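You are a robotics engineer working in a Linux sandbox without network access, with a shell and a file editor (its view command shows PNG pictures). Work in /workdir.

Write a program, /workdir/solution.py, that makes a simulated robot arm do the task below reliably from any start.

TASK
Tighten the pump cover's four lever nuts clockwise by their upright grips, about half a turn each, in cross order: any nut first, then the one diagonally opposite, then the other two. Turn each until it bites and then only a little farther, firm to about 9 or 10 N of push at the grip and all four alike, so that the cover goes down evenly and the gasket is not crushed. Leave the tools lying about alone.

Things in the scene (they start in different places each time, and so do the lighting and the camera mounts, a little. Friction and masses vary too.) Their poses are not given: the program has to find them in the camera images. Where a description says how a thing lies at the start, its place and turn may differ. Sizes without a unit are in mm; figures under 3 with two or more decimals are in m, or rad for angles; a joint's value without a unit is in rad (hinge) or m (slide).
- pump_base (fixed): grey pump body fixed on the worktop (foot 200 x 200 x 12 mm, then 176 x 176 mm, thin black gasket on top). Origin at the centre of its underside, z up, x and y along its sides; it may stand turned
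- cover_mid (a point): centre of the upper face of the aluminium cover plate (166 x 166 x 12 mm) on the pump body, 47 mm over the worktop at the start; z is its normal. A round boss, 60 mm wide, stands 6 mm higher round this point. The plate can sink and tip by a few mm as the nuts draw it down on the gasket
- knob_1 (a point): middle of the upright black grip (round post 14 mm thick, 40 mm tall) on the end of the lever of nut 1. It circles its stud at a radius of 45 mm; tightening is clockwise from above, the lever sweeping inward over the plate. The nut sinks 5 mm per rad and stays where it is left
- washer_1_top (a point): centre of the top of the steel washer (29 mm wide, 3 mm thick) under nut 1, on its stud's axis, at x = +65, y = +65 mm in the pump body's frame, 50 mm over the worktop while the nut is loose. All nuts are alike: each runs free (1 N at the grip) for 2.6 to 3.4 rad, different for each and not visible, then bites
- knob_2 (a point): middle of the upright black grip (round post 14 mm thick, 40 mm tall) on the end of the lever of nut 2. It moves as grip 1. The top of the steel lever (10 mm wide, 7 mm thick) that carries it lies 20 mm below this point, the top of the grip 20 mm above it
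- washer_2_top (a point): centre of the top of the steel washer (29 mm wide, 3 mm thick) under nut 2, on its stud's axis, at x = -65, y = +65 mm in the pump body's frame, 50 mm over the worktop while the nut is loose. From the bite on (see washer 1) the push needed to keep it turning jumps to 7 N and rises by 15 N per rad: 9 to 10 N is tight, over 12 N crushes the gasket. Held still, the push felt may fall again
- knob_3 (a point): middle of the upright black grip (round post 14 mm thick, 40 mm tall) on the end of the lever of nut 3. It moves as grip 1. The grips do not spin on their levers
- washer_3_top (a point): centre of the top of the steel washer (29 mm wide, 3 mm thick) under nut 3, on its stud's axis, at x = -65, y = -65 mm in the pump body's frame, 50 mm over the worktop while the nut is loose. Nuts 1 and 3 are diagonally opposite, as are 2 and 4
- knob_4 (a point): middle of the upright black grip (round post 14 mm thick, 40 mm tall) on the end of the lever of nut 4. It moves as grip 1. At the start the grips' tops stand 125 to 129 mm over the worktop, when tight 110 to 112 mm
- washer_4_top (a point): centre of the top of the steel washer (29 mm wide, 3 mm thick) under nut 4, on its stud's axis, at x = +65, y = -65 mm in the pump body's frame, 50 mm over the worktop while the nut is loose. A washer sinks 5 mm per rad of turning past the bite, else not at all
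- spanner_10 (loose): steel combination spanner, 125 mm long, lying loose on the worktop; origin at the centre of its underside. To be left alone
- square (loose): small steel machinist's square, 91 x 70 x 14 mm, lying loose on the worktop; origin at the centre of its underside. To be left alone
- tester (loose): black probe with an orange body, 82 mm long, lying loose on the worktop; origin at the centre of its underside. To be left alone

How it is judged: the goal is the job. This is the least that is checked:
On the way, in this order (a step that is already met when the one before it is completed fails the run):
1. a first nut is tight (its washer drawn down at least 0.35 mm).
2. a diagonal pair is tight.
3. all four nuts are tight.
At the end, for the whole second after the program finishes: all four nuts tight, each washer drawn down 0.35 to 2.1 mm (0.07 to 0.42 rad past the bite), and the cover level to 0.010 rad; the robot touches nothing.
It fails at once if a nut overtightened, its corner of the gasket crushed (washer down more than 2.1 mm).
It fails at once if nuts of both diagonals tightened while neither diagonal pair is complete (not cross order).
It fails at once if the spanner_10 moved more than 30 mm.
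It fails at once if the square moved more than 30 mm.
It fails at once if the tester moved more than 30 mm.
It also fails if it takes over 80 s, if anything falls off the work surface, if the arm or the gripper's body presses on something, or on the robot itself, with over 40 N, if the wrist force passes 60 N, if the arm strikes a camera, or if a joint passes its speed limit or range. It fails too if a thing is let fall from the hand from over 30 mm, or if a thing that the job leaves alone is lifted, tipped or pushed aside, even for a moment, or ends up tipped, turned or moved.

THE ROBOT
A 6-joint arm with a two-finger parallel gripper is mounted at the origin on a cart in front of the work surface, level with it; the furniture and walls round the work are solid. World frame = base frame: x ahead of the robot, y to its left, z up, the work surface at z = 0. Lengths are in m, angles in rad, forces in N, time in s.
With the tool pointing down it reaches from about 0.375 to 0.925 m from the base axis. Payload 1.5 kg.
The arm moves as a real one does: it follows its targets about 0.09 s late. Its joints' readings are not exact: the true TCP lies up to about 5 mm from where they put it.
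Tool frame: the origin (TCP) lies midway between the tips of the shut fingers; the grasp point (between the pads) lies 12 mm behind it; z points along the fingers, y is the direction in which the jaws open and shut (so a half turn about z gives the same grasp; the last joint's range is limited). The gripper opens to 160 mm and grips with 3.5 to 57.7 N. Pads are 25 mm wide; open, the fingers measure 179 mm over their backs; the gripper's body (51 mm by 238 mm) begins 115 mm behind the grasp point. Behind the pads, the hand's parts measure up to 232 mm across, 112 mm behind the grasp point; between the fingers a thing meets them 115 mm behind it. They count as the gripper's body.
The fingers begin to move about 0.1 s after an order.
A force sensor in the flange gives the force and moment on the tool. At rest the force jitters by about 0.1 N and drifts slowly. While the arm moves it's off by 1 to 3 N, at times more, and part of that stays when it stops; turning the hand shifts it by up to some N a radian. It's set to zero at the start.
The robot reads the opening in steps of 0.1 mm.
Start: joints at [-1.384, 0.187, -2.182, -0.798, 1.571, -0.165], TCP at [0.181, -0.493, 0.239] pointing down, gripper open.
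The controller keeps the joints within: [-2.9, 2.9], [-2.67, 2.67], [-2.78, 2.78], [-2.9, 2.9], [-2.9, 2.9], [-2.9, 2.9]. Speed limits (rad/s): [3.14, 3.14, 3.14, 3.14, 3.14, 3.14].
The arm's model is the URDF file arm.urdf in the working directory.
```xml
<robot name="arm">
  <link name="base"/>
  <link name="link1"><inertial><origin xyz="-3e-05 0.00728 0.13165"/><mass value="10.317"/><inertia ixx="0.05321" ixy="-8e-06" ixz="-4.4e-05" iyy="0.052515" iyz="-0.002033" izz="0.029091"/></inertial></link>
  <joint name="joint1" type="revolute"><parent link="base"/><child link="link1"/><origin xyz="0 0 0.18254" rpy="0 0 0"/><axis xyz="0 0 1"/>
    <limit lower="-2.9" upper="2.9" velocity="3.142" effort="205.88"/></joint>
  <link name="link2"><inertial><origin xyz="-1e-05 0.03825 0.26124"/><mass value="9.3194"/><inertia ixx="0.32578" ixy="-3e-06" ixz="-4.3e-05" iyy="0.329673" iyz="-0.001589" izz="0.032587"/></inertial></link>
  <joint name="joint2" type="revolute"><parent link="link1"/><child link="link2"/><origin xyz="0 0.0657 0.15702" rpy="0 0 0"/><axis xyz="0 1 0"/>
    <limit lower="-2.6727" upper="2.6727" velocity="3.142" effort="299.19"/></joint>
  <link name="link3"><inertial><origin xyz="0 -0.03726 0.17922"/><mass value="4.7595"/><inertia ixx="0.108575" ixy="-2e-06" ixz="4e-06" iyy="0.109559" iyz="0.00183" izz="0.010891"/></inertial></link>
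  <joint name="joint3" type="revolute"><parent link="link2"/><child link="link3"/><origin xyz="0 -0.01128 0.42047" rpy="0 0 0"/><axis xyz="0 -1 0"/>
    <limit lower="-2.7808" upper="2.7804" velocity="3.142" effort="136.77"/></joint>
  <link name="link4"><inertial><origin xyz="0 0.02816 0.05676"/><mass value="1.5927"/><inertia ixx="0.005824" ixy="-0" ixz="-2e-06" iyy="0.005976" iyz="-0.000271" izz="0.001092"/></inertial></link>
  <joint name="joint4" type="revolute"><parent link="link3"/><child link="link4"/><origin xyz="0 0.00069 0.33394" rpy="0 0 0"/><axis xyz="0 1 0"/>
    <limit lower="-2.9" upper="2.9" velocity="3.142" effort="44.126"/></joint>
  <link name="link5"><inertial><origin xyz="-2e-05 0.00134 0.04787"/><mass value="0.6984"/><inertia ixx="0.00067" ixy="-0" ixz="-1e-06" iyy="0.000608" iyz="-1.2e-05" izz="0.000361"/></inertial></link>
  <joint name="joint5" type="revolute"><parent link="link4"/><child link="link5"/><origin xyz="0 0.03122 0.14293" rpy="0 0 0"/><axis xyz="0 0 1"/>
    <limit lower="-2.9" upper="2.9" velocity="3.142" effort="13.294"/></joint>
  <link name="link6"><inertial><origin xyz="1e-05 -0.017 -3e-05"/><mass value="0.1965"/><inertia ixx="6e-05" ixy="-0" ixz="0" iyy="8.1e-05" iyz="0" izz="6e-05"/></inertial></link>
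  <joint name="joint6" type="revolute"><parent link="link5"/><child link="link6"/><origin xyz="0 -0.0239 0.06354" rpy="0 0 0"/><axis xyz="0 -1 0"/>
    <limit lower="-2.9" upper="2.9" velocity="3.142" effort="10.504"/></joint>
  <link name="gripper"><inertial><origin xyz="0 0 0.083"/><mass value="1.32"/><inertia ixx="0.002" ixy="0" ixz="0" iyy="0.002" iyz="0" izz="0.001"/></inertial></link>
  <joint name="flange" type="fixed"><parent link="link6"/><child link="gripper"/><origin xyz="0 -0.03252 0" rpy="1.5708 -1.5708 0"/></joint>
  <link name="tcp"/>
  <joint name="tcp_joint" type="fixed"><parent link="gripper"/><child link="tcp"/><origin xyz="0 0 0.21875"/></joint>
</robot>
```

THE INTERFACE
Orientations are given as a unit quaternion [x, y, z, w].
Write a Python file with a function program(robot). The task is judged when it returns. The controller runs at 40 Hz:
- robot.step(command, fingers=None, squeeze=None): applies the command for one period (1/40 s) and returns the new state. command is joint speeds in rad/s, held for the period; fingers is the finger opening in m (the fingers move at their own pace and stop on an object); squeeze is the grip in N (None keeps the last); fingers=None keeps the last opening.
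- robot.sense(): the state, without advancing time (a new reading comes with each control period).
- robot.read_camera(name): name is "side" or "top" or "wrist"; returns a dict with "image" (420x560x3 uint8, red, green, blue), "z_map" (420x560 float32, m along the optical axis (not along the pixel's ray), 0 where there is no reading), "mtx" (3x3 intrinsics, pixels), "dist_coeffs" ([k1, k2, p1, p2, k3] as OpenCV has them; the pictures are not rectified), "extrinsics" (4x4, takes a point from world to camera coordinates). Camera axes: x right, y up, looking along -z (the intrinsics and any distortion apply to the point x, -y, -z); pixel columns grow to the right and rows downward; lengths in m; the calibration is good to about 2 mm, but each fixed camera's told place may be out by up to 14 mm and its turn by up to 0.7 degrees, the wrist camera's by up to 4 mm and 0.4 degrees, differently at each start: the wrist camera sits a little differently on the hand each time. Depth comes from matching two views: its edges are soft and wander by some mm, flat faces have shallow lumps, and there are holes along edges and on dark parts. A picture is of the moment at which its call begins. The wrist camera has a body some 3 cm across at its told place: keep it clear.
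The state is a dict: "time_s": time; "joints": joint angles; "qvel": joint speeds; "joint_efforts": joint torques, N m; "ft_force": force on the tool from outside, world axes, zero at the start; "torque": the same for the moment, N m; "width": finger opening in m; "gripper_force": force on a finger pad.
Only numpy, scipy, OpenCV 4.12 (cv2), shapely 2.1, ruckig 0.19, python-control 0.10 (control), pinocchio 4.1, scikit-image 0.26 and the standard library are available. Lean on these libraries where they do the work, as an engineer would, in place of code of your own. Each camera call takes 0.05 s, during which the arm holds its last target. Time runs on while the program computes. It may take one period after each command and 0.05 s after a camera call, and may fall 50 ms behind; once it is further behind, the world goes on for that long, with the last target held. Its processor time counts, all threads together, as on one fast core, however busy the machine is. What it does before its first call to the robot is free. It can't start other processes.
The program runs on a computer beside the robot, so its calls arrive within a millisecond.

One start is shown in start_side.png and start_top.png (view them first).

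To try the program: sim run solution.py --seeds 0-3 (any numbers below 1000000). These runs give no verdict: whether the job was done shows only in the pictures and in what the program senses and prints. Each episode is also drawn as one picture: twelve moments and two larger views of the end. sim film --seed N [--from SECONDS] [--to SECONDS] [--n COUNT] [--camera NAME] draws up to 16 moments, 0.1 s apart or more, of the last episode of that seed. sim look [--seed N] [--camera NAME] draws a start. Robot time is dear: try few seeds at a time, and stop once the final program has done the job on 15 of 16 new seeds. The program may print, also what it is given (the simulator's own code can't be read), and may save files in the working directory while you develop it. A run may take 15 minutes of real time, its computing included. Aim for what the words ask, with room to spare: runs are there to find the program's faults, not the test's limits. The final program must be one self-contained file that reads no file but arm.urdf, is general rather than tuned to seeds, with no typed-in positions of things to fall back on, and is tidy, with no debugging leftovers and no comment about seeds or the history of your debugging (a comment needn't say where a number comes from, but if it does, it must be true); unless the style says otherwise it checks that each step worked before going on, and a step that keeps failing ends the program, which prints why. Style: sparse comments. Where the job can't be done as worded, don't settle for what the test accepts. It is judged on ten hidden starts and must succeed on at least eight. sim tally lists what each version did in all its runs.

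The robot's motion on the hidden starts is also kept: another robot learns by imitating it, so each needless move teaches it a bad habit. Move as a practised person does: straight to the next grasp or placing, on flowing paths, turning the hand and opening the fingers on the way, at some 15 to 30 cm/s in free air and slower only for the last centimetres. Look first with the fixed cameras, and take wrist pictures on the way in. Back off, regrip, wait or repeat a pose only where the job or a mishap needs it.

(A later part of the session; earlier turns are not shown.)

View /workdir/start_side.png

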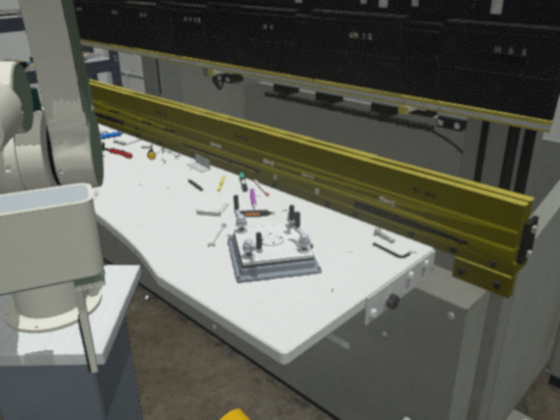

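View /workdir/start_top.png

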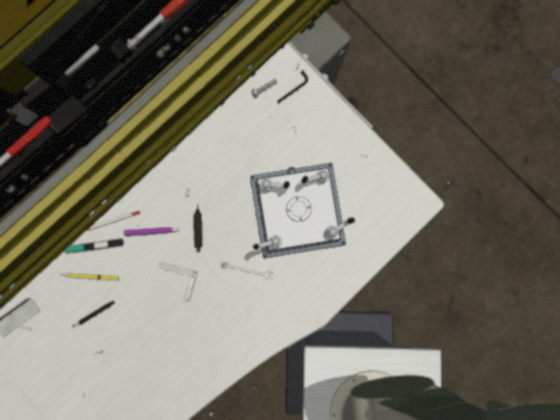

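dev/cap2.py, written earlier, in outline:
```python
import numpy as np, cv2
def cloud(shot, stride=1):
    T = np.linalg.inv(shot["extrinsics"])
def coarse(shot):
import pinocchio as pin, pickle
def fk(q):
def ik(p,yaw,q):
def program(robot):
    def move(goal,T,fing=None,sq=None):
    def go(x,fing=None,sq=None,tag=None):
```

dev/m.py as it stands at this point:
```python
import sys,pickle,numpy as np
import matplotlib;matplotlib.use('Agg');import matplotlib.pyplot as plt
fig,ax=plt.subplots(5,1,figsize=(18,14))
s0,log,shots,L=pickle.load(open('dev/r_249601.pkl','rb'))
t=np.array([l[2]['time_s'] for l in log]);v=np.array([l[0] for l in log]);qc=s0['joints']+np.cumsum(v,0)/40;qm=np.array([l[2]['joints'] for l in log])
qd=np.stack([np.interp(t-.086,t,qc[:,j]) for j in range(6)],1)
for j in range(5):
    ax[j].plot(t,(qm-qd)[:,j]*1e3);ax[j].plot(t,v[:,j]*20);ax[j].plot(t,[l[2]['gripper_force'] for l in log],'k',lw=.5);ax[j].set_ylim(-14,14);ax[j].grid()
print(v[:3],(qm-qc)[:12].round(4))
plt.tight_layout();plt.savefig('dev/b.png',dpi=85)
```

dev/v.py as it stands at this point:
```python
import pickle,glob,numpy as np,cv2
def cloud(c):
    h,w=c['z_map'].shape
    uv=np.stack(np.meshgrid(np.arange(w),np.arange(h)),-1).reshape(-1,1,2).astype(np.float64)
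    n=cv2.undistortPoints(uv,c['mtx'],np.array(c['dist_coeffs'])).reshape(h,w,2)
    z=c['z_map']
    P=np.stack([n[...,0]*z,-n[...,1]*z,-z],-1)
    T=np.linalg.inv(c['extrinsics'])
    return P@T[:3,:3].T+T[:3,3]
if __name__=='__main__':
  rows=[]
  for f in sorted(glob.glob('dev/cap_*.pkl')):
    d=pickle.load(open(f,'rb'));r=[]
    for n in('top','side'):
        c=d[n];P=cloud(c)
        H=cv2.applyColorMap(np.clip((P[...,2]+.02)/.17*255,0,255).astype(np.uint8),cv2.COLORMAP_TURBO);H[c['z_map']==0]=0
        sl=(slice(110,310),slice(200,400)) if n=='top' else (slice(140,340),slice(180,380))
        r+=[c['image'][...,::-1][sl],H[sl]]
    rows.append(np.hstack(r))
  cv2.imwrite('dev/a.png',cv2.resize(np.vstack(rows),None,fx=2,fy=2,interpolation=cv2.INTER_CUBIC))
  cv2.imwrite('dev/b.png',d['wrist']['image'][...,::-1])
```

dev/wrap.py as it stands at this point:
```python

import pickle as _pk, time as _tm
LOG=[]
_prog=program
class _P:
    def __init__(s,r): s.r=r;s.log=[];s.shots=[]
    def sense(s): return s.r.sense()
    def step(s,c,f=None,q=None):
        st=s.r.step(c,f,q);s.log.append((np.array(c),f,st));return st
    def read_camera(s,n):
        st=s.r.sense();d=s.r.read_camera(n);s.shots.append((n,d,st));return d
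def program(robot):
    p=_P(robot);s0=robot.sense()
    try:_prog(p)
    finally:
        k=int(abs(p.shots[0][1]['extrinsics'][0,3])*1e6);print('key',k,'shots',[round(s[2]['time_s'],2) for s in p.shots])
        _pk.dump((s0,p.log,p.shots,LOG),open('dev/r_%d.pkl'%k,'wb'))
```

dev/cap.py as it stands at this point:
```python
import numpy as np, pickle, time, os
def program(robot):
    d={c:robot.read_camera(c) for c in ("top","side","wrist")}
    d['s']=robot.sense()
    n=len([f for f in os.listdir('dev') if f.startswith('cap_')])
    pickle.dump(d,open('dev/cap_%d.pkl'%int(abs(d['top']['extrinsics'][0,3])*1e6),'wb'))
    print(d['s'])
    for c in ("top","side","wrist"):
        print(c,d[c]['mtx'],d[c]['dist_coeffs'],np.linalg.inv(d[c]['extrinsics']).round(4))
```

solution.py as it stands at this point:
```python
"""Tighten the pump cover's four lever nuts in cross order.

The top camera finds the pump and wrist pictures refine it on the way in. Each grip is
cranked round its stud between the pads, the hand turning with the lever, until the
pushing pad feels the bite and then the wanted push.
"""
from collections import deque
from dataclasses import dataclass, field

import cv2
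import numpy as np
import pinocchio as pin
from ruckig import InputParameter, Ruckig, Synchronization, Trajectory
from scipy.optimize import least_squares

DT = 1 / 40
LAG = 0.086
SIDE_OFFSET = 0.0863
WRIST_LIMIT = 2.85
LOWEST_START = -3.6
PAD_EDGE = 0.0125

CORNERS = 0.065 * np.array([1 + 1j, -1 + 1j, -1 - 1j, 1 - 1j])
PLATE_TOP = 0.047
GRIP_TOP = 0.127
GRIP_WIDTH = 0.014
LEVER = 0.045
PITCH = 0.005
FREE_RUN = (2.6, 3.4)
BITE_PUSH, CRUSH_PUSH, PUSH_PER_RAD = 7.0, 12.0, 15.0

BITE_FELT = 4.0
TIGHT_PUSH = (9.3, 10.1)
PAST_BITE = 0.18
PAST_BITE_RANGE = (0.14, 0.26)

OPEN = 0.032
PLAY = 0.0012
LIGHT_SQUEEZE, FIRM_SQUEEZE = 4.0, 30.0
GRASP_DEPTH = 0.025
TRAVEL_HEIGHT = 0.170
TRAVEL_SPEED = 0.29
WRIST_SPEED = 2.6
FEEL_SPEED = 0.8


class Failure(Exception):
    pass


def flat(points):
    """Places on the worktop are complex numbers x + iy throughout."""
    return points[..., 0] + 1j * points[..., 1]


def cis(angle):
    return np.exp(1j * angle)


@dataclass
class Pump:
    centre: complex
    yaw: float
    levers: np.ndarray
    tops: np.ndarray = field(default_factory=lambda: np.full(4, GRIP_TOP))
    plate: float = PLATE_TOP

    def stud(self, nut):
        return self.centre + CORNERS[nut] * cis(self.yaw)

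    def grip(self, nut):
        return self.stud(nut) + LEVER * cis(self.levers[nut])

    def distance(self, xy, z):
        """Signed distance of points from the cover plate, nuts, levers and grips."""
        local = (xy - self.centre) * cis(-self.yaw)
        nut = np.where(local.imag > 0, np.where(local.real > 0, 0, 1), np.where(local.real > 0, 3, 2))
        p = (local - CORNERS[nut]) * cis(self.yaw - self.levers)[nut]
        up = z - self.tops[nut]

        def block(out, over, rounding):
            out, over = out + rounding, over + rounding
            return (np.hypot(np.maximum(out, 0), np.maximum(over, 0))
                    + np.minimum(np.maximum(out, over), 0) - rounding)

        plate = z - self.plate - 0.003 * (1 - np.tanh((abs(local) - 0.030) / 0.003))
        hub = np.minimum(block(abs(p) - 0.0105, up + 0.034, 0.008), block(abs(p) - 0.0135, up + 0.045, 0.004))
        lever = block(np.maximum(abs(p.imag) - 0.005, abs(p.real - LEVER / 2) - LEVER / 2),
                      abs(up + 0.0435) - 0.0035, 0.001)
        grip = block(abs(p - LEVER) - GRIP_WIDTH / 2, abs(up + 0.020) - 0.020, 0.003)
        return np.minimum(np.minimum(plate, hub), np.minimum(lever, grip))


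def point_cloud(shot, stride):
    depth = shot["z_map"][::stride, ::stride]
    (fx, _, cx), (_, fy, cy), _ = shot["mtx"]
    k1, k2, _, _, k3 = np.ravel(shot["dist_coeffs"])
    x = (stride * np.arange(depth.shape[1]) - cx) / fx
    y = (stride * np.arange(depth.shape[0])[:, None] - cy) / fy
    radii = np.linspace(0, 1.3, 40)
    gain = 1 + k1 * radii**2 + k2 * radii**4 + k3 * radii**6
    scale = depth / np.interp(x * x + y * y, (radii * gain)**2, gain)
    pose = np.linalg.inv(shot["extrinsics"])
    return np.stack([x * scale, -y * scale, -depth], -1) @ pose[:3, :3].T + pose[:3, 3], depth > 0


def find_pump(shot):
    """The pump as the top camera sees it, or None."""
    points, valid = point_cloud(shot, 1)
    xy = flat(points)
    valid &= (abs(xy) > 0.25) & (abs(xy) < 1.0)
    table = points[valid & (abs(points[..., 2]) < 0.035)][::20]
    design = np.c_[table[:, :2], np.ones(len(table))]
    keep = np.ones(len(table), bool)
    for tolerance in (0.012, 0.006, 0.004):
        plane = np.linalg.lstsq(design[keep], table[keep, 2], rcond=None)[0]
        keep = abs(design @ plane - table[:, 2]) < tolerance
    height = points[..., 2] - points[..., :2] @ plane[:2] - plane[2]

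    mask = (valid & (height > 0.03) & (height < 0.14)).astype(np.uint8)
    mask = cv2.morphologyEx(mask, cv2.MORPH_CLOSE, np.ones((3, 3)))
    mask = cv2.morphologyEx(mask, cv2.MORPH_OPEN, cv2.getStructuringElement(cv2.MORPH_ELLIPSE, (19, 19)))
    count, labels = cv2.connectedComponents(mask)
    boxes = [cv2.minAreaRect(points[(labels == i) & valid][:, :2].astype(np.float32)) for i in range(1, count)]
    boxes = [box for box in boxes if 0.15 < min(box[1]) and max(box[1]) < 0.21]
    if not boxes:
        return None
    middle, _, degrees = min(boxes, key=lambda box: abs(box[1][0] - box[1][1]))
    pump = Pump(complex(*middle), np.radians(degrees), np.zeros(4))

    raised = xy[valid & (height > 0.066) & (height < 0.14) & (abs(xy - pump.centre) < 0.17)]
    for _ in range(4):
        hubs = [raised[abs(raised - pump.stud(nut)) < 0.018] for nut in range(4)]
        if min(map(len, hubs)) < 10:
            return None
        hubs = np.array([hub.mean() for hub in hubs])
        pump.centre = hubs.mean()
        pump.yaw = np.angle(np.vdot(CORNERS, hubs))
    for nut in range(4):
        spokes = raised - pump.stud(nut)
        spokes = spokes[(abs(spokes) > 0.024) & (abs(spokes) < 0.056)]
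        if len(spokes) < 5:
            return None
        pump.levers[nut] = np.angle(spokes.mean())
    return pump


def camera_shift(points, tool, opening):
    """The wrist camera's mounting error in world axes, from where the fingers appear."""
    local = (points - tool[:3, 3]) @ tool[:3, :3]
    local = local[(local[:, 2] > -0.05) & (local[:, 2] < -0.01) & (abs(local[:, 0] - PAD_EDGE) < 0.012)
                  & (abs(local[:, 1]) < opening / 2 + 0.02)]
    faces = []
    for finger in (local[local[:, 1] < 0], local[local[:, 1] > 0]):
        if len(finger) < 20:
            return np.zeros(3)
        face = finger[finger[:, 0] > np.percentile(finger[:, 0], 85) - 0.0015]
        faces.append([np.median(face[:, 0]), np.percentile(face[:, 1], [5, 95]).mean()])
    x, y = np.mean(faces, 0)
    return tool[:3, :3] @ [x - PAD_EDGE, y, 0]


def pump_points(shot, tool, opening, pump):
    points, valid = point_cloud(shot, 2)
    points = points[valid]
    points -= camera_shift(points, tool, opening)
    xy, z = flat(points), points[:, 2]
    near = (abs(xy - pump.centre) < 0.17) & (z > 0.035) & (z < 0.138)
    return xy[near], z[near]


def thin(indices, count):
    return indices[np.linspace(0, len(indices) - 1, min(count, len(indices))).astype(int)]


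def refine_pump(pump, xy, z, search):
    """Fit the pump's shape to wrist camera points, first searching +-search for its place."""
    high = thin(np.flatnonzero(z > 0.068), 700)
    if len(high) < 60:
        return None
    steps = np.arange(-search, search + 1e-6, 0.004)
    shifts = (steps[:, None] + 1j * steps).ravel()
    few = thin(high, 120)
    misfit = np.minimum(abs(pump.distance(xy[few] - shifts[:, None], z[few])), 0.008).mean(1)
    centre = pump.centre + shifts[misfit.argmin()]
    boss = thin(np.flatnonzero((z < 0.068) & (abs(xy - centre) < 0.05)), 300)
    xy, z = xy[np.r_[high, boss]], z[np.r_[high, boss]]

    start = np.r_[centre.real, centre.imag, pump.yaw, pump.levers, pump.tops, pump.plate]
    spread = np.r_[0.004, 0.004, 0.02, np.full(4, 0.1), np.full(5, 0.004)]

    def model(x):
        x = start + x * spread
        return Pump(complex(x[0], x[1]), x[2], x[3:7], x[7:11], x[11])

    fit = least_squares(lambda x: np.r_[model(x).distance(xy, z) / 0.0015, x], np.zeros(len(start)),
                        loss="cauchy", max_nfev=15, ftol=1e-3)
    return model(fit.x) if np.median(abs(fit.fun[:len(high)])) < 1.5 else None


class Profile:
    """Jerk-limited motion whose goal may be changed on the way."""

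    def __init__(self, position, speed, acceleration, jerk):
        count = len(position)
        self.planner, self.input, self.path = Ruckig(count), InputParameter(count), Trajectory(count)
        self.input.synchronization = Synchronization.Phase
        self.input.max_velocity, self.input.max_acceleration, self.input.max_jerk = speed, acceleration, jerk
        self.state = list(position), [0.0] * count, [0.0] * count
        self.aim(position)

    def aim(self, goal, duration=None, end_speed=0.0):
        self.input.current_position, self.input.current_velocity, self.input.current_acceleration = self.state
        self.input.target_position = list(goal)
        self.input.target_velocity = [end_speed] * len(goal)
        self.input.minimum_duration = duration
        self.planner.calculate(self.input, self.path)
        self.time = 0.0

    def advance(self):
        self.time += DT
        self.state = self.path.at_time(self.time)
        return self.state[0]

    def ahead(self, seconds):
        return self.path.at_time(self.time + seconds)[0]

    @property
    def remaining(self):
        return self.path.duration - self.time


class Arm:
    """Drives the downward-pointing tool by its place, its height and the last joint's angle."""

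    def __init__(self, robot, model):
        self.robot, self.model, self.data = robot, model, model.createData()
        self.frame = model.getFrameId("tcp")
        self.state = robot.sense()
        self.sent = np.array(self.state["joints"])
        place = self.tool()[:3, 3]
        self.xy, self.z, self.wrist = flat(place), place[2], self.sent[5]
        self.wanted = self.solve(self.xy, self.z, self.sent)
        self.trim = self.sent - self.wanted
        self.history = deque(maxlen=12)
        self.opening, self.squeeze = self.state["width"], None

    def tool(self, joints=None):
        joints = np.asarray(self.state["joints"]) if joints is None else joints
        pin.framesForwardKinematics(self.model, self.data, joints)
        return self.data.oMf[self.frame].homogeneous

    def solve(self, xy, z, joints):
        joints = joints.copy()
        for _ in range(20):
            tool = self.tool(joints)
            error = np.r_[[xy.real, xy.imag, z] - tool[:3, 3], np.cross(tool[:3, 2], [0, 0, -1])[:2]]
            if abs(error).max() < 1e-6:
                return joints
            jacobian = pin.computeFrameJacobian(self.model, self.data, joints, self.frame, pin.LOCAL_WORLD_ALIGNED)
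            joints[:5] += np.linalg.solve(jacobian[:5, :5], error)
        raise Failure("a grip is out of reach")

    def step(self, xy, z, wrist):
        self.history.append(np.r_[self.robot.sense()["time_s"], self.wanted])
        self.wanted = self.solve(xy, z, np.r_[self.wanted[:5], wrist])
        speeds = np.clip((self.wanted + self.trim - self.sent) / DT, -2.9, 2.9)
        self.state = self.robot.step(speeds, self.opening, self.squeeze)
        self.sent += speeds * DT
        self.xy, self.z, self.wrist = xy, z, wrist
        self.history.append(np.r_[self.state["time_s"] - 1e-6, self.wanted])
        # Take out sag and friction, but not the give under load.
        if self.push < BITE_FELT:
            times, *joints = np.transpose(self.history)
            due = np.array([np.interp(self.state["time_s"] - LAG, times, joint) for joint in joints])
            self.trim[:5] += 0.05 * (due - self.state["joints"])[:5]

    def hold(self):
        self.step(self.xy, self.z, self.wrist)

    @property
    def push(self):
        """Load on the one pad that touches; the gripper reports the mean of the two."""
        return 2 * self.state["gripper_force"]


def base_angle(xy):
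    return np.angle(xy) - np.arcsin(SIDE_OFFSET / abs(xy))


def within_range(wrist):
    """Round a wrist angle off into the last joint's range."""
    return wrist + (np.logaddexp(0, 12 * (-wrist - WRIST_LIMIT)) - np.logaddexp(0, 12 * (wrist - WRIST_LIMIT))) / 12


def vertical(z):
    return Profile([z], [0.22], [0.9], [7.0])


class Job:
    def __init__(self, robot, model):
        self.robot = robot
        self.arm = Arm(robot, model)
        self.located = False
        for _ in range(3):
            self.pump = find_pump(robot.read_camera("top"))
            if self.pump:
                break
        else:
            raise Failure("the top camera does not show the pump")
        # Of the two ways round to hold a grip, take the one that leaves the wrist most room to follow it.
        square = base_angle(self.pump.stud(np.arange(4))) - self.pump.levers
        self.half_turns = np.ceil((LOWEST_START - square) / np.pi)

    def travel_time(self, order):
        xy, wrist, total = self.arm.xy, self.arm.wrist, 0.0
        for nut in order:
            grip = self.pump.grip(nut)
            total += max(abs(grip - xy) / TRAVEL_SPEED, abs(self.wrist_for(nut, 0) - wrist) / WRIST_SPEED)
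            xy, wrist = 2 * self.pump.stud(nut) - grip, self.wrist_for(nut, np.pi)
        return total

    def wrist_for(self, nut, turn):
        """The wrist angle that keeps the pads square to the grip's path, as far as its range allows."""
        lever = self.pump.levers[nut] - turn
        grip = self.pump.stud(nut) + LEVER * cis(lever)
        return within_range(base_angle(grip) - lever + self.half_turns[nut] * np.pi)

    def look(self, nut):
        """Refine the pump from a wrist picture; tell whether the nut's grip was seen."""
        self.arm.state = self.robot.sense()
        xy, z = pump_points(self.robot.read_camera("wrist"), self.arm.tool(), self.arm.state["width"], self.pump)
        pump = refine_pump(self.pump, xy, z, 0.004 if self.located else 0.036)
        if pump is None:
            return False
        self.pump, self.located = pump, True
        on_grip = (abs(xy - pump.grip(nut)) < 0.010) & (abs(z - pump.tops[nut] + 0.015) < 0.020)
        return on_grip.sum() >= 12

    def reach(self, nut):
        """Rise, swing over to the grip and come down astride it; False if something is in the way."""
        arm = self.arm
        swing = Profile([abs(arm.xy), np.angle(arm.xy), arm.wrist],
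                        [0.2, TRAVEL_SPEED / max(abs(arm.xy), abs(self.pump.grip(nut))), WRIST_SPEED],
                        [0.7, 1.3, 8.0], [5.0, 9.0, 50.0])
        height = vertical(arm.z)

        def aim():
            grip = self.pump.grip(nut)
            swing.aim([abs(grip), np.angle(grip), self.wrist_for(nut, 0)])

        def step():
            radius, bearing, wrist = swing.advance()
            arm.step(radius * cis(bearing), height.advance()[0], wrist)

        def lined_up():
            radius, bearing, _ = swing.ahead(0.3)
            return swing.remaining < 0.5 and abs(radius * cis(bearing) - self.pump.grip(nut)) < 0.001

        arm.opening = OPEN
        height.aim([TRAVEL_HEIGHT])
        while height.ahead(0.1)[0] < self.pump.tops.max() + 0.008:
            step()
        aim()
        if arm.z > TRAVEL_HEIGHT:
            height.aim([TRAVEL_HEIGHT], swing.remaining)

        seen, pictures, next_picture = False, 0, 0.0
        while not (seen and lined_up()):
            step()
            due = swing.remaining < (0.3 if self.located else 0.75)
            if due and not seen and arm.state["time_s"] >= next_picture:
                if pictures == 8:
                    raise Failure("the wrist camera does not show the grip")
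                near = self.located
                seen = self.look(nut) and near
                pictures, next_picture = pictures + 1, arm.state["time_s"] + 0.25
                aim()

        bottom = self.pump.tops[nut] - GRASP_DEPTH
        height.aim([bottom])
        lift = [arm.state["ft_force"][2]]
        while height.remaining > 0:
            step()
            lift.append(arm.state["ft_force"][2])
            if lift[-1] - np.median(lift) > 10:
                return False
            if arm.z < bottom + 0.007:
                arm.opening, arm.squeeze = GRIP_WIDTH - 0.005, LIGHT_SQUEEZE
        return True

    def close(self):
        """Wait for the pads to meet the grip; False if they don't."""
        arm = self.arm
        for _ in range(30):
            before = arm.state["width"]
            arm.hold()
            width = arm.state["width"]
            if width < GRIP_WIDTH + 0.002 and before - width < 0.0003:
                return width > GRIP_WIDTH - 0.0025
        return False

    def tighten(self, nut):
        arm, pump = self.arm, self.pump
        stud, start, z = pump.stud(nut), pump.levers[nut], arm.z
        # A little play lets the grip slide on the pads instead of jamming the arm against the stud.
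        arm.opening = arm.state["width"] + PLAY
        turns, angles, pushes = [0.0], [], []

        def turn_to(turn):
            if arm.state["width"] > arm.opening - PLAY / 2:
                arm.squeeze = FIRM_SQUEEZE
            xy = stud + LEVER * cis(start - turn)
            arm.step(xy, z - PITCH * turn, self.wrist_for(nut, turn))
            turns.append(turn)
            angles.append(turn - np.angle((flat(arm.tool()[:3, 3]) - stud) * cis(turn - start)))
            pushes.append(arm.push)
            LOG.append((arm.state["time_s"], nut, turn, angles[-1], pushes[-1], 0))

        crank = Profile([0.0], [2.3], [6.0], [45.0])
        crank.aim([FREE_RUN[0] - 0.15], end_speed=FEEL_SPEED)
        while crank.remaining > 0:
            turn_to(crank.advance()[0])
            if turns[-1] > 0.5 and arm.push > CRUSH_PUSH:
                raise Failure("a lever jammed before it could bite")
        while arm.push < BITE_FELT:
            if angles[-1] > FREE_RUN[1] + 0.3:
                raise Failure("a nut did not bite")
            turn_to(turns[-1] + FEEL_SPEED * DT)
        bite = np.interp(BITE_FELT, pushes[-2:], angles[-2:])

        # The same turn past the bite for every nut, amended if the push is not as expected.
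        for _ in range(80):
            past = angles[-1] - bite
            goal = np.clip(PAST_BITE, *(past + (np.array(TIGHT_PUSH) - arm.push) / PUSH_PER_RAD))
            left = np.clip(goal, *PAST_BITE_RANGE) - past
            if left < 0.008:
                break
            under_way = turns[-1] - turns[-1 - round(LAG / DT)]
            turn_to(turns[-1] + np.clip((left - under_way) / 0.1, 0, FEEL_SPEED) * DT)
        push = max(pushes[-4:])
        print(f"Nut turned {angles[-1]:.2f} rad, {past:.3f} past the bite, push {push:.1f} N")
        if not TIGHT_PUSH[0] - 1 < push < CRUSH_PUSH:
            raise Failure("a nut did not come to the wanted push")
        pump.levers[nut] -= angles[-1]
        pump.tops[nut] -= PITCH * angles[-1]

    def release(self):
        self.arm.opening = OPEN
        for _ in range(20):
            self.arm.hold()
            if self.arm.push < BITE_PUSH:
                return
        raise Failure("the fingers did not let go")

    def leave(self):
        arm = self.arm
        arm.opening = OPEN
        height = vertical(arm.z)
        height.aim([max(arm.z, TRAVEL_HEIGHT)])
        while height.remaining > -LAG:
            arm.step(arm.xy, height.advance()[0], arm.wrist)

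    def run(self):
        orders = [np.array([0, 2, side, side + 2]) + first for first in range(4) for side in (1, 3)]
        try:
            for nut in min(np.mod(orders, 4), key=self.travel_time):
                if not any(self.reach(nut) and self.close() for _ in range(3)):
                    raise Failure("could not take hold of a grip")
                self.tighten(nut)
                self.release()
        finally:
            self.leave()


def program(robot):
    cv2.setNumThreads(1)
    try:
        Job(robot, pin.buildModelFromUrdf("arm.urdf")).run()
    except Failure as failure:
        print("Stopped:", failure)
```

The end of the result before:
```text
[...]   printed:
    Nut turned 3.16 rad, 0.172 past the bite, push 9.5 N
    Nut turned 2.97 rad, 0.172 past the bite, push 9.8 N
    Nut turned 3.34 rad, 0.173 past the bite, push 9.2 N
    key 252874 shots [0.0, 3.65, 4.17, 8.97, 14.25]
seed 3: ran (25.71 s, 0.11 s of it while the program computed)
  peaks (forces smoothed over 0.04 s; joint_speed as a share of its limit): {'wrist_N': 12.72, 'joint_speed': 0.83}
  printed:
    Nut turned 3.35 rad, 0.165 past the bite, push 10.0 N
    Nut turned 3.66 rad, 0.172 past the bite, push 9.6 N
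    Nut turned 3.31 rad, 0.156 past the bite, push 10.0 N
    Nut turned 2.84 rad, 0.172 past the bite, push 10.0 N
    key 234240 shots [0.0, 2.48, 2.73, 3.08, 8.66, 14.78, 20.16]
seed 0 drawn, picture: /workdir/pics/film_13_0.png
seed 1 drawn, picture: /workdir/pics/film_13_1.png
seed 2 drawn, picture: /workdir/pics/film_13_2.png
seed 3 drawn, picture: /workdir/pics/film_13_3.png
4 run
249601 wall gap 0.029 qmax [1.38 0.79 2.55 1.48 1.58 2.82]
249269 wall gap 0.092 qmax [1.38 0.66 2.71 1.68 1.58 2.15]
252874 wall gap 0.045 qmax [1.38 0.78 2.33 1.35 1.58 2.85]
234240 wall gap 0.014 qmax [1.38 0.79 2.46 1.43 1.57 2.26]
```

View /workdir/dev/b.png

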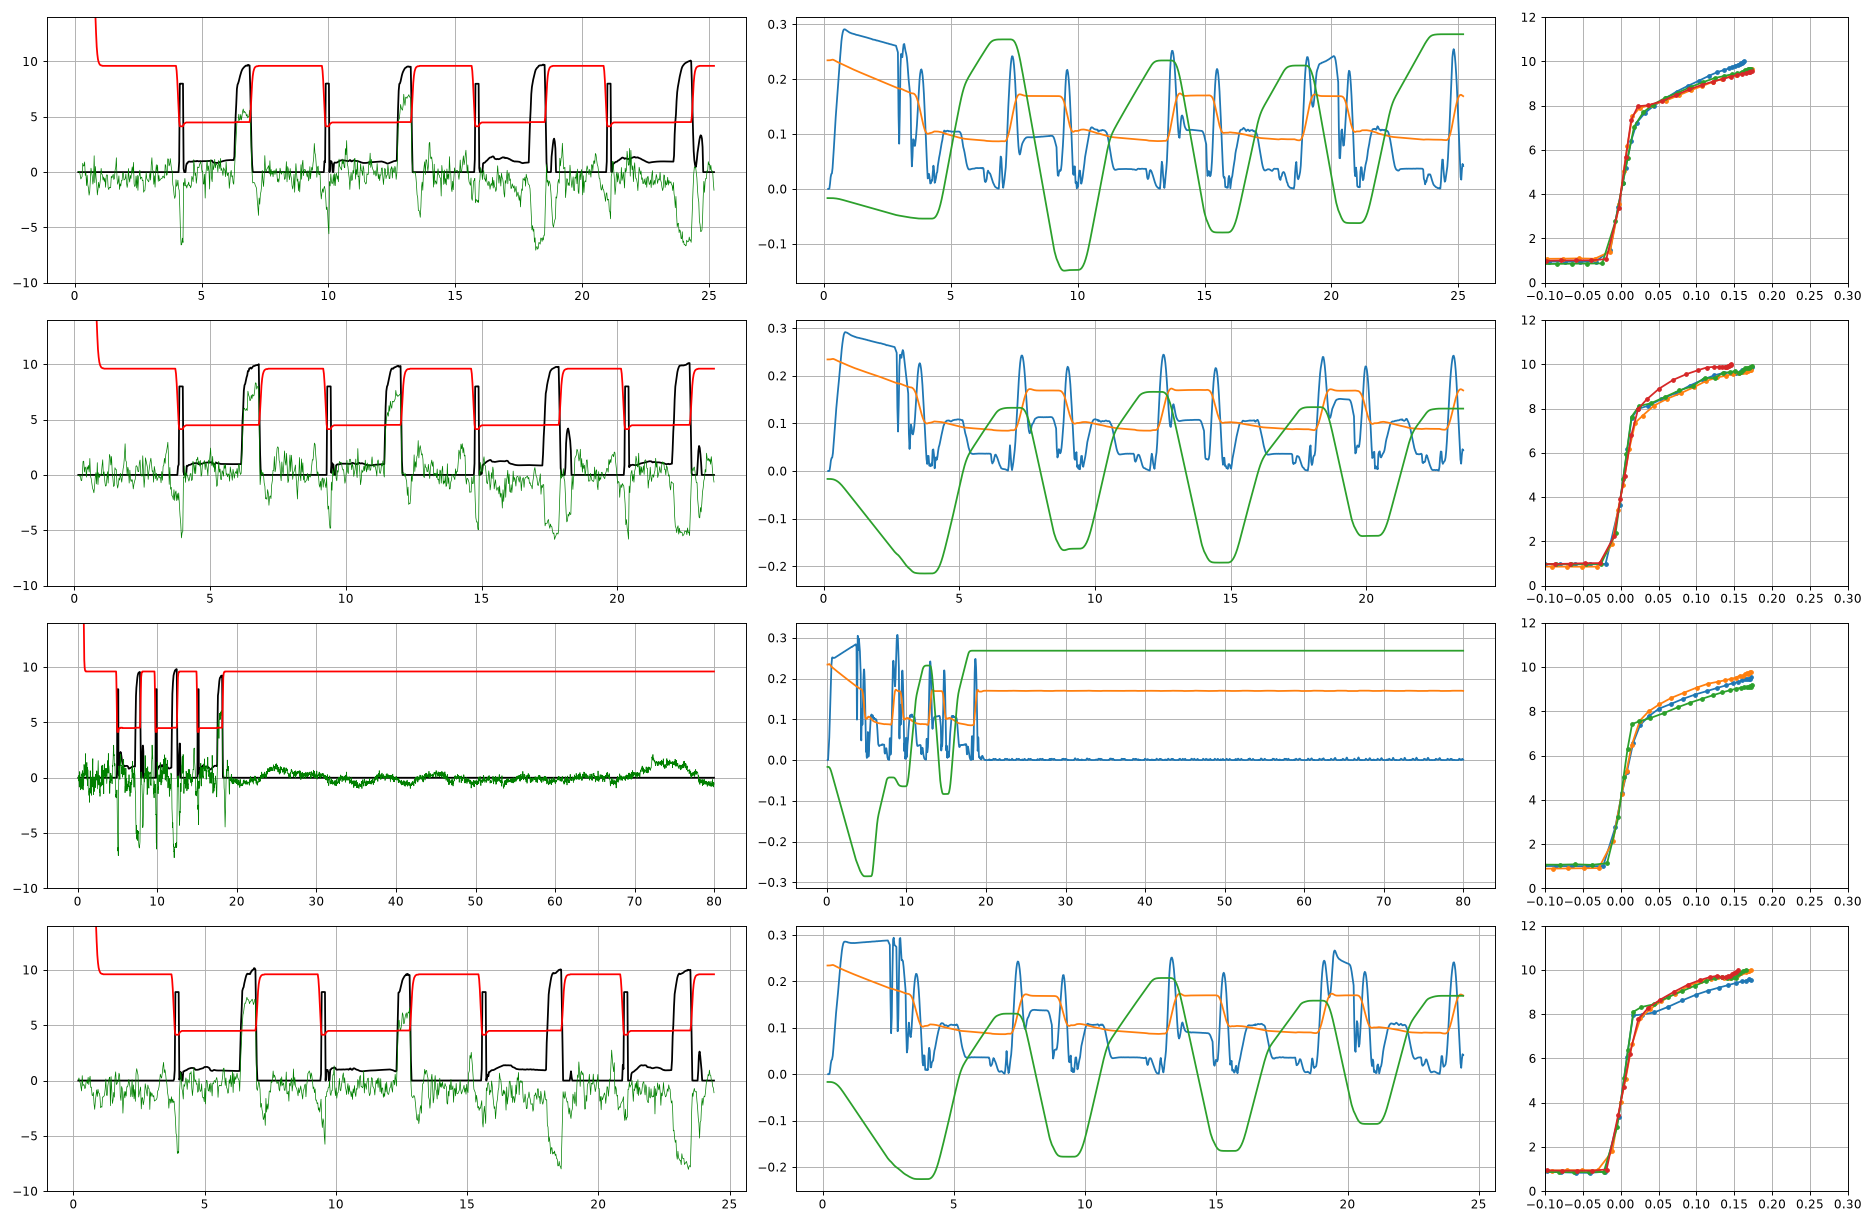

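```bash
cd /workdir; cat > dev/m.py <<'E'
import sys;sys.path[:0]=['dev','.']
import pickle
from solution import *
from cap2 import fk
np.set_printoptions(precision=3,suppress=True,linewidth=200)
for k in ['252874','234240']:
  s0,log,shots,L=pickle.load(open('dev/r_%s.pkl'%k,'rb'));L=np.array(L)
  p=find_pump(shots[0][1]);print(p);done=set()
  for i,(n,c,st) in enumerate(shots[1:]):
    for n in range(4):
        l=L[L[:,1]==n]
        if len(l) and l[-1,0]<st['time_s'] and n not in done: done.add(n);p.levers[n]-=l[-1,3];p.tops[n]-=.005*l[-1,3]
    xy,z=pump_points(c,fk(st['joints']),st['width'],p);r=refine_pump(p,xy,z,.004 if i>0 and r0 else .036);r0=r
    print(st['time_s'],(z>.068).sum(),r)
    p=r or p
s0,log,shots,L=pickle.load(open('dev/r_249601.pkl','rb'));L=np.array(L)
l=L[L[:,1]==2];t0=l[-1,0];print(l[-1])
i0=[i for i,x in enumerate(log) if x[2]['time_s']==t0][0];T0=fk(log[i0][2]['joints'])
for x in log[i0:i0+26]:
    T=fk(x[2]['joints']);print(round(x[2]['time_s']-t0,3),(T[:3,3]-T0[:3,3])@T0[:3,:3]*1e3,round(x[2]['width']*1e3,1),round(x[2]['gripper_force']*2,1),x[2]['ft_force']@T0[:3,:3])
E
python dev/m.py
```

```text
Pump(centre=np.complex128(0.5266405513799837+0.2120345058341197j), yaw=np.float64(1.0837833763621483), levers=array([ 0.843, -2.189,  0.769, -2.119]), tops=array([0.127, 0.127, 0.127, 0.127]), plate=0.047)
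3.65 1781 Pump(centre=(0.5196015014582885+0.20772321303232832j), yaw=np.float64(1.075359357385016), levers=array([ 0.946, -2.179,  0.757, -2.137]), tops=array([0.128, 0.126, 0.126, 0.128]), plate=np.float64(0.04796503683695391))
4.175 1730 Pump(centre=(0.519504682925217+0.20729228714265585j), yaw=np.float64(1.0771346957934518), levers=array([ 0.915, -2.174,  0.755, -2.133]), tops=array([0.128, 0.126, 0.127, 0.129]), plate=np.float64(0.04786657887505073))
8.975 982 Pump(centre=(0.5196426294500135+0.2078275221712476j), yaw=np.float64(1.0771565034126385), levers=array([-2.168, -2.159,  0.753, -2.117]), tops=array([0.111, 0.126, 0.127, 0.128]), plate=np.float64(0.04746042685973777))
14.25 775 Pump(centre=(0.5197196793845804+0.2080472078028266j), yaw=np.float64(1.0748530412721733), levers=array([-2.191, -2.159, -2.218, -2.126]), tops=array([0.111, 0.126, 0.18 , 0.128]), plate=np.float64(0.047348453675837905))
Pump(centre=np.complex128(0.5681813157447702+0.17488180558987076j), yaw=np.float64(0.11168348929655181), levers=array([-1.132,  1.354, -0.897,  1.717]), tops=array([0.127, 0.127, 0.127, 0.127]), plate=0.047)
2.4833 37 None
2.7333 823 Pump(centre=(0.5686615772977126+0.18318488911264816j), yaw=np.float64(0.09851769684021208), levers=array([-1.132,  1.354, -0.896,  1.774]), tops=array([0.127, 0.127, 0.129, 0.129]), plate=np.float64(0.048860038303033024))
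3.0833 1560 Pump(centre=(0.569260756818687+0.18262824309388492j), yaw=np.float64(0.09618202825650442), levers=array([-1.198,  1.354, -0.901,  1.799]), tops=array([0.13 , 0.127, 0.13 , 0.129]), plate=np.float64(0.04863795736345901))
8.6583 1661 Pump(centre=(0.5684906453921045+0.182249542084437j), yaw=np.float64(0.09658115967648462), levers=array([-1.174,  1.42 , -4.174,  1.78 ]), tops=array([0.132, 0.128, 0.114, 0.13 ]), plate=np.float64(0.049662667183921434))
14.7833 1538 Pump(centre=(0.568483980765203+0.18292067184541871j), yaw=np.float64(0.10068966043069669), levers=array([-4.774,  1.417, -4.172,  1.782]), tops=array([0.114, 0.128, 0.114, 0.131]), plate=np.float64(0.049146726065528744))
20.1583 1064 Pump(centre=(0.5695063133849831+0.18300550131268337j), yaw=np.float64(0.09500759203539347), levers=array([-4.748,  1.438, -4.165, -1.495]), tops=array([0.113, 0.127, 0.114, 0.114]), plate=np.float64(0.048783325240346224))
[18.417  2.     3.161  3.061  9.658  0.   ]
0.0 [0. 0. 0.] 15.1 9.7 [ -3.098 -19.93    6.451]
0.025 [ 0.009  0.035 -0.001] 15.1 9.7 [ -3.335 -19.893   6.107]
0.05 [ 0.043  0.054 -0.002] 15.1 9.7 [ -3.14  -20.322   6.321]
0.075 [ 0.037  0.082 -0.008] 15.1 9.7 [ -3.381 -20.221   5.885]
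0.1 [ 0.039  0.095 -0.009] 15.1 9.7 [ -3.214 -20.286   5.881]
0.125 [0.104 0.223 0.058] 16.6 7.2 [ -1.864 -18.247   3.44 ]
0.15 [0.111 0.91  0.305] 19.6 4.1 [ -0.968 -14.555   1.676]
0.175 [0.119 1.918 0.685] 23.3 0.9 [  0.551 -10.711  -0.58 ]
0.2 [0.065 3.071 1.119] 26.9 0.0 [ 0.252 -8.252  0.987]
0.225 [0.263 3.731 1.468] 29.0 0.0 [ 0.38  -8.341  0.803]
0.25 [0.524 4.098 1.704] 30.3 0.0 [ 0.346 -8.951  1.342]
0.275 [0.842 4.366 1.859] 31.0 0.0 [ 0.53  -9.393  0.876]
0.3 [1.11  4.8   1.945] 31.4 0.0 [ 0.801 -9.446  0.979]
0.325 [1.351 5.386 1.874] 31.7 0.0 [ 0.735 -9.287  1.259]
0.35 [1.637 5.999 1.481] 31.8 0.0 [ 0.201 -9.252  1.973]
0.375 [2.055 6.399 0.59 ] 31.9 1.4 [ -0.606 -10.586   3.073]
0.4 [ 2.524  6.579 -0.92 ] 31.9 2.0 [ -0.84  -10.594   4.042]
0.425 [ 2.994  6.747 -3.053] 32.0 2.5 [  0.009 -11.36    4.876]
0.45 [ 3.371  6.905 -5.817] 32.0 2.9 [  0.282 -12.31    5.089]
0.475 [ 3.506  6.979 -9.263] 32.0 3.0 [  0.057 -13.38    4.719]
0.5 [  3.406   6.948 -13.392] 32.0 2.8 [ -0.192 -12.421   4.462]
0.525 [  3.201   6.813 -18.136] 32.0 2.1 [  0.067 -11.721   4.286]
0.55 [  2.773   6.723 -23.387] 32.0 0.0 [ 1.129 -9.727  2.325]
0.575 [  2.113   6.77  -29.   ] 32.0 0.0 [ 0.898 -9.492  2.432]
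0.6 [  1.633   6.554 -34.844] 32.0 0.0 [  1.303 -10.037   1.905]
0.625 [  1.057   6.256 -40.818] 32.0 0.0 [ 1.354 -9.494  1.024]
```

```bash
cd /workdir; python - <<'E'
s=open('solution.py').read()
a=s.index("def refine_pump");b=s.index("class Profile")
s=s[:a]+'''def refine_pump(pump, xy, z, search):
    """Fit the pump's shape to wrist camera points, first searching +-search for its place.

    Returns the pump and which of its grips were seen.
    """
    high = thin(np.flatnonzero(z > 0.068), 700)
    if len(high) < 100:
        return pump, np.zeros(4, bool)
    steps = np.arange(-search, search + 1e-6, 0.004)
    shifts = (steps[:, None] + 1j * steps).ravel()
    few = thin(high, 120)
    misfit = np.minimum(abs(pump.distance(xy[few] - shifts[:, None], z[few])), 0.008).mean(1)
    centre = pump.centre + shifts[misfit.argmin()]
    used = np.r_[high, thin(np.flatnonzero((z < 0.068) & (abs(xy - centre) < 0.05)), 300)]

    start = np.r_[centre.real, centre.imag, pump.yaw, pump.levers, pump.tops, pump.plate]
    spread = np.r_[0.004, 0.004, 0.02, np.full(4, 0.1), np.full(5, 0.003)]

    def model(x):
        x = start + x * spread
        return Pump(complex(x[0], x[1]), x[2], x[3:7], x[7:11], x[11])

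    def residuals(x):
        miss = model(x).distance(xy[used], z[used]) / 0.0015
        return np.r_[np.sign(miss) * np.sqrt(np.log1p(miss**2)), x]

    fitted = model(least_squares(residuals, np.zeros(len(start)), max_nfev=15, ftol=1e-3).x)
    close = abs(fitted.distance(xy, z)) < 0.002
    if close[high].mean() < 0.5:
        return pump, np.zeros(4, bool)
    on_grips = close & (abs(xy - fitted.grip(np.arange(4))[:, None]) < 0.010) & (z > fitted.tops[:, None] - 0.035)
    seen = on_grips.sum(1) >= 15
    fitted.levers = np.where(seen, fitted.levers, pump.levers)
    fitted.tops = np.where(seen, fitted.tops, pump.tops)
    return fitted, seen


'''+s[b:]
a=s.index("    def look(self");b=s.index("    def reach")
s=s[:a]+'''    def in_view(self):
        """Whether some nut and its grip show in the wrist picture, clear of the fingers."""
        pump, nuts = self.pump, np.arange(4)
        xy = np.r_[pump.stud(nuts), pump.grip(nuts)]
        points = np.array([xy.real, xy.imag, np.r_[pump.tops - 0.04, pump.tops], np.ones(8)])
        u, v, w = self.projection @ np.linalg.inv(self.arm.tool()) @ points
        columns, rows, fingertips = u / w, v / w, self.projection[1, 3] / self.projection[2, 3]
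        shown = (abs(columns - 280) < 240) & (rows > 40) & (rows < fingertips - 20)
        return (shown[:4] & shown[4:]).any()

    def look(self, nut):
        """Refine the pump from a wrist picture; tell whether the nut's grip was seen."""
        arm = self.arm
        arm.state = self.robot.sense()
        xy, z = pump_points(self.robot.read_camera("wrist"), arm.tool(), arm.state["width"], self.pump)
        self.pump, seen = refine_pump(self.pump, xy, z, 0.004 if self.located else 0.036)
        self.located |= seen.any()
        return seen[nut]

'''+s[b:]
s=s.replace('''            due = swing.remaining < (0.3 if self.located else 0.75)
            if due and not seen and arm.state["time_s"] >= next_picture:
                if pictures == 8:
                    raise Failure("the wrist camera does not show the grip")
                near = self.located
                seen = self.look(nut) and near
''','''            near = swing.remaining < 0.3
            early = not self.located and swing.remaining < 0.9 and self.in_view()
            if (near or early) and not seen and arm.state["time_s"] >= next_picture:
                if pictures == 8:
                    raise Failure("the wrist camera does not show the grip")
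                seen = self.look(nut) and near
''')
s=s.replace("while height.ahead(0.1)[0] < self.pump.tops.max() + 0.008:","while height.ahead(0.1)[0] < GRIP_TOP + 0.010:")
s=s.replace('''        self.located = False
''','''        self.located = False
        shot = robot.read_camera("wrist")
        self.projection = shot["mtx"] @ np.diag([1, -1, -1]) @ (shot["extrinsics"] @ self.arm.tool())[:3]
''')
a=s.index("    def release");b=s.index("    def leave")
s=s[:a]+'''    def release(self):
        """Open the fingers while easing off the push, so that the arm does not spring after the grip."""
        arm = self.arm
        arm.opening = OPEN
        for xy in np.linspace(arm.xy, flat(arm.tool()[:3, 3]), 6)[1:]:
            arm.step(xy, arm.z, arm.wrist)
        for _ in range(20):
            if arm.state["width"] > GRIP_WIDTH + 2 * PLAY:
                return
            arm.hold()
        raise Failure("the fingers did not open")

'''+s[b:]
s=s.replace("BITE_PUSH, CRUSH_PUSH, PUSH_PER_RAD = 7.0, 12.0, 15.0","CRUSH_PUSH, PUSH_PER_RAD = 12.0, 15.0")
open('solution.py','w').write(s)
E
sed -i "s/p.shots\[0\]\[1\]/p.shots[1][1]/" dev/wrap.py
sed -i 's/^    print(d.*//; s/^    for c in ("top","side","wrist"):$//; s/^        print.*//' dev/cap.py; sim run dev/cap.py --seeds 100-119 | tail -1
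cat > dev/m.py <<'E'
import sys;sys.path[:0]=['dev','.']
import pickle,glob
from solution import *
np.set_printoptions(precision=2,suppress=True,linewidth=200)
ims=[]
for f in sorted(glob.glob('dev/cap_*.pkl')):
    d=pickle.load(open(f,'rb'));c=d['top'];p=find_pump(c)
    if p is None:print(f,None);continue
    st=p.stud(np.arange(4));P,v=point_cloud(c,1);s=(P[...,0]+P[...,1])/2**.5
    w=np.median(s[v&(P[...,2]>.4)&(P[...,2]<.5)&(abs(P[...,0]-P[...,1]-.3)<.25)])
    path=st[:,None]+.045*cis(p.levers[:,None]-np.linspace(0,3.5,30))
    print(np.round(p.centre,3),'wall %.3f wall-stud %.3f rmin %.3f'%(w,w-((st.real+st.imag)/2**.5).max(),abs(path).min()),np.mod(p.levers-p.yaw+.785,np.pi/2)-.785)
    im=cv2.resize(c['image'][...,::-1],None,fx=2,fy=2)
    def px(xy,z):
        q=c['mtx']@np.diag([1,-1,-1])@(c['extrinsics']@[xy.real,xy.imag,z,1])[:3];return tuple((q[:2]/q[2]*2+.5).astype(int))
    for n in range(4):cv2.line(im,px(st[n],.09),px(p.grip(n),.09),(0,0,255),1);cv2.circle(im,px(p.grip(n),.127),7,(0,255,0),1)
    u,v=px(p.centre,.05);ims.append(im[v-140:v+140,u-140:u+140])
cv2.imwrite('dev/a.png',np.vstack([np.hstack(ims[i:i+6]) for i in range(0,len(ims)//6*6,6)]))
class R:
    def sense(s):return dict(joints=np.array([-1.384, 0.187, -2.182, -0.798, 1.571, -0.165]),width=.16)
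a=Arm(R(),pin.buildModelFromUrdf('arm.urdf'))
for r in(.39,.375,.36,.35,.34):print(r,a.solve(r*cis(-1),.085,a.wanted))
E
python dev/m.py
```

View /workdir/dev/a.png

```text
20 run
(0.492+0.242j) wall 0.767 wall-stud 0.170 rmin 0.414 [-0.48  0.2   0.2   0.05]
(0.565+0.079j) wall 0.773 wall-stud 0.226 rmin 0.454 [-0.02 -0.12  0.58  0.33]
(0.525+0.249j) wall 0.767 wall-stud 0.129 rmin 0.445 [ 0.44  0.25 -0.08  0.09]
(0.542+0.112j) wall 0.780 wall-stud 0.226 rmin 0.442 [0.05 0.38 0.49 0.15]
(0.533+0.151j) wall 0.768 wall-stud 0.192 rmin 0.431 [-0.43  0.29 -0.3  -0.01]
(0.463+0.237j) wall 0.789 wall-stud 0.215 rmin 0.421 [-0.01 -0.25  0.19 -0.41]
(0.51+0.134j) wall 0.762 wall-stud 0.218 rmin 0.420 [ 0.17 -0.57  0.53  0.19]
(0.459+0.312j) wall 0.780 wall-stud 0.148 rmin 0.419 [-0.04  0.17  0.4   0.01]
(0.55+0.125j) wall 0.793 wall-stud 0.224 rmin 0.452 [-0.34  0.48 -0.11  0.13]
(0.516+0.112j) wall 0.777 wall-stud 0.243 rmin 0.399 [-0.01  0.31 -0.05  0.69]
(0.568+0.175j) wall 0.777 wall-stud 0.160 rmin 0.476 [ 0.32 -0.33  0.56  0.04]
(0.463+0.163j) wall 0.775 wall-stud 0.243 rmin 0.381 [ 0.69 -0.38  0.46  0.65]
(0.523+0.095j) wall 0.775 wall-stud 0.252 rmin 0.441 [ 0.27  0.02 -0.06  0.44]
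(0.527+0.136j) wall 0.796 wall-stud 0.243 rmin 0.442 [ 0.53  0.7  -0.39  0.35]
(0.586+0.144j) wall 0.790 wall-stud 0.190 rmin 0.467 [ 0.66  0.02  0.66 -0.22]
(0.56+0.219j) wall 0.783 wall-stud 0.141 rmin 0.468 [ 0.21  0.21 -0.43 -0.21]
(0.431+0.245j) wall 0.786 wall-stud 0.229 rmin 0.392 [-0.09  0.29  0.04 -0.44]
(0.543+0.221j) wall 0.786 wall-stud 0.170 rmin 0.451 [ 0.13 -0.23 -0.06  0.69]
(0.495+0.171j) wall 0.774 wall-stud 0.214 rmin 0.409 [ 0.23  0.12  0.08 -0.17]
(0.497+0.262j) wall 0.776 wall-stud 0.157 rmin 0.426 [0.27 0.   0.43 0.06]
(0.526+0.212j) wall 0.787 wall-stud 0.184 rmin 0.431 [-0.24 -0.13 -0.32 -0.07]
(0.579+0.167j) wall 0.791 wall-stud 0.186 rmin 0.466 [ 0.47  0.42 -0.01  0.22]
(0.566+0.206j) wall 0.792 wall-stud 0.156 rmin 0.468 [ 0.26  0.35  0.65 -0.13]
(0.506+0.232j) wall 0.800 wall-stud 0.186 rmin 0.427 [-0.06  0.14 -0.11  0.36]
0.39 [-1.22  0.59 -2.73 -1.75  1.57 -0.17]
0.375 [-1.23  0.61 -2.78 -1.82  1.57 -0.17]
0.36 [-1.24  0.65 -2.83 -1.91  1.57 -0.17]
0.35 [-1.25  0.68 -2.87 -1.97  1.57 -0.17]
0.34 [-1.26  0.72 -2.9  -2.05  1.57 -0.17]
```

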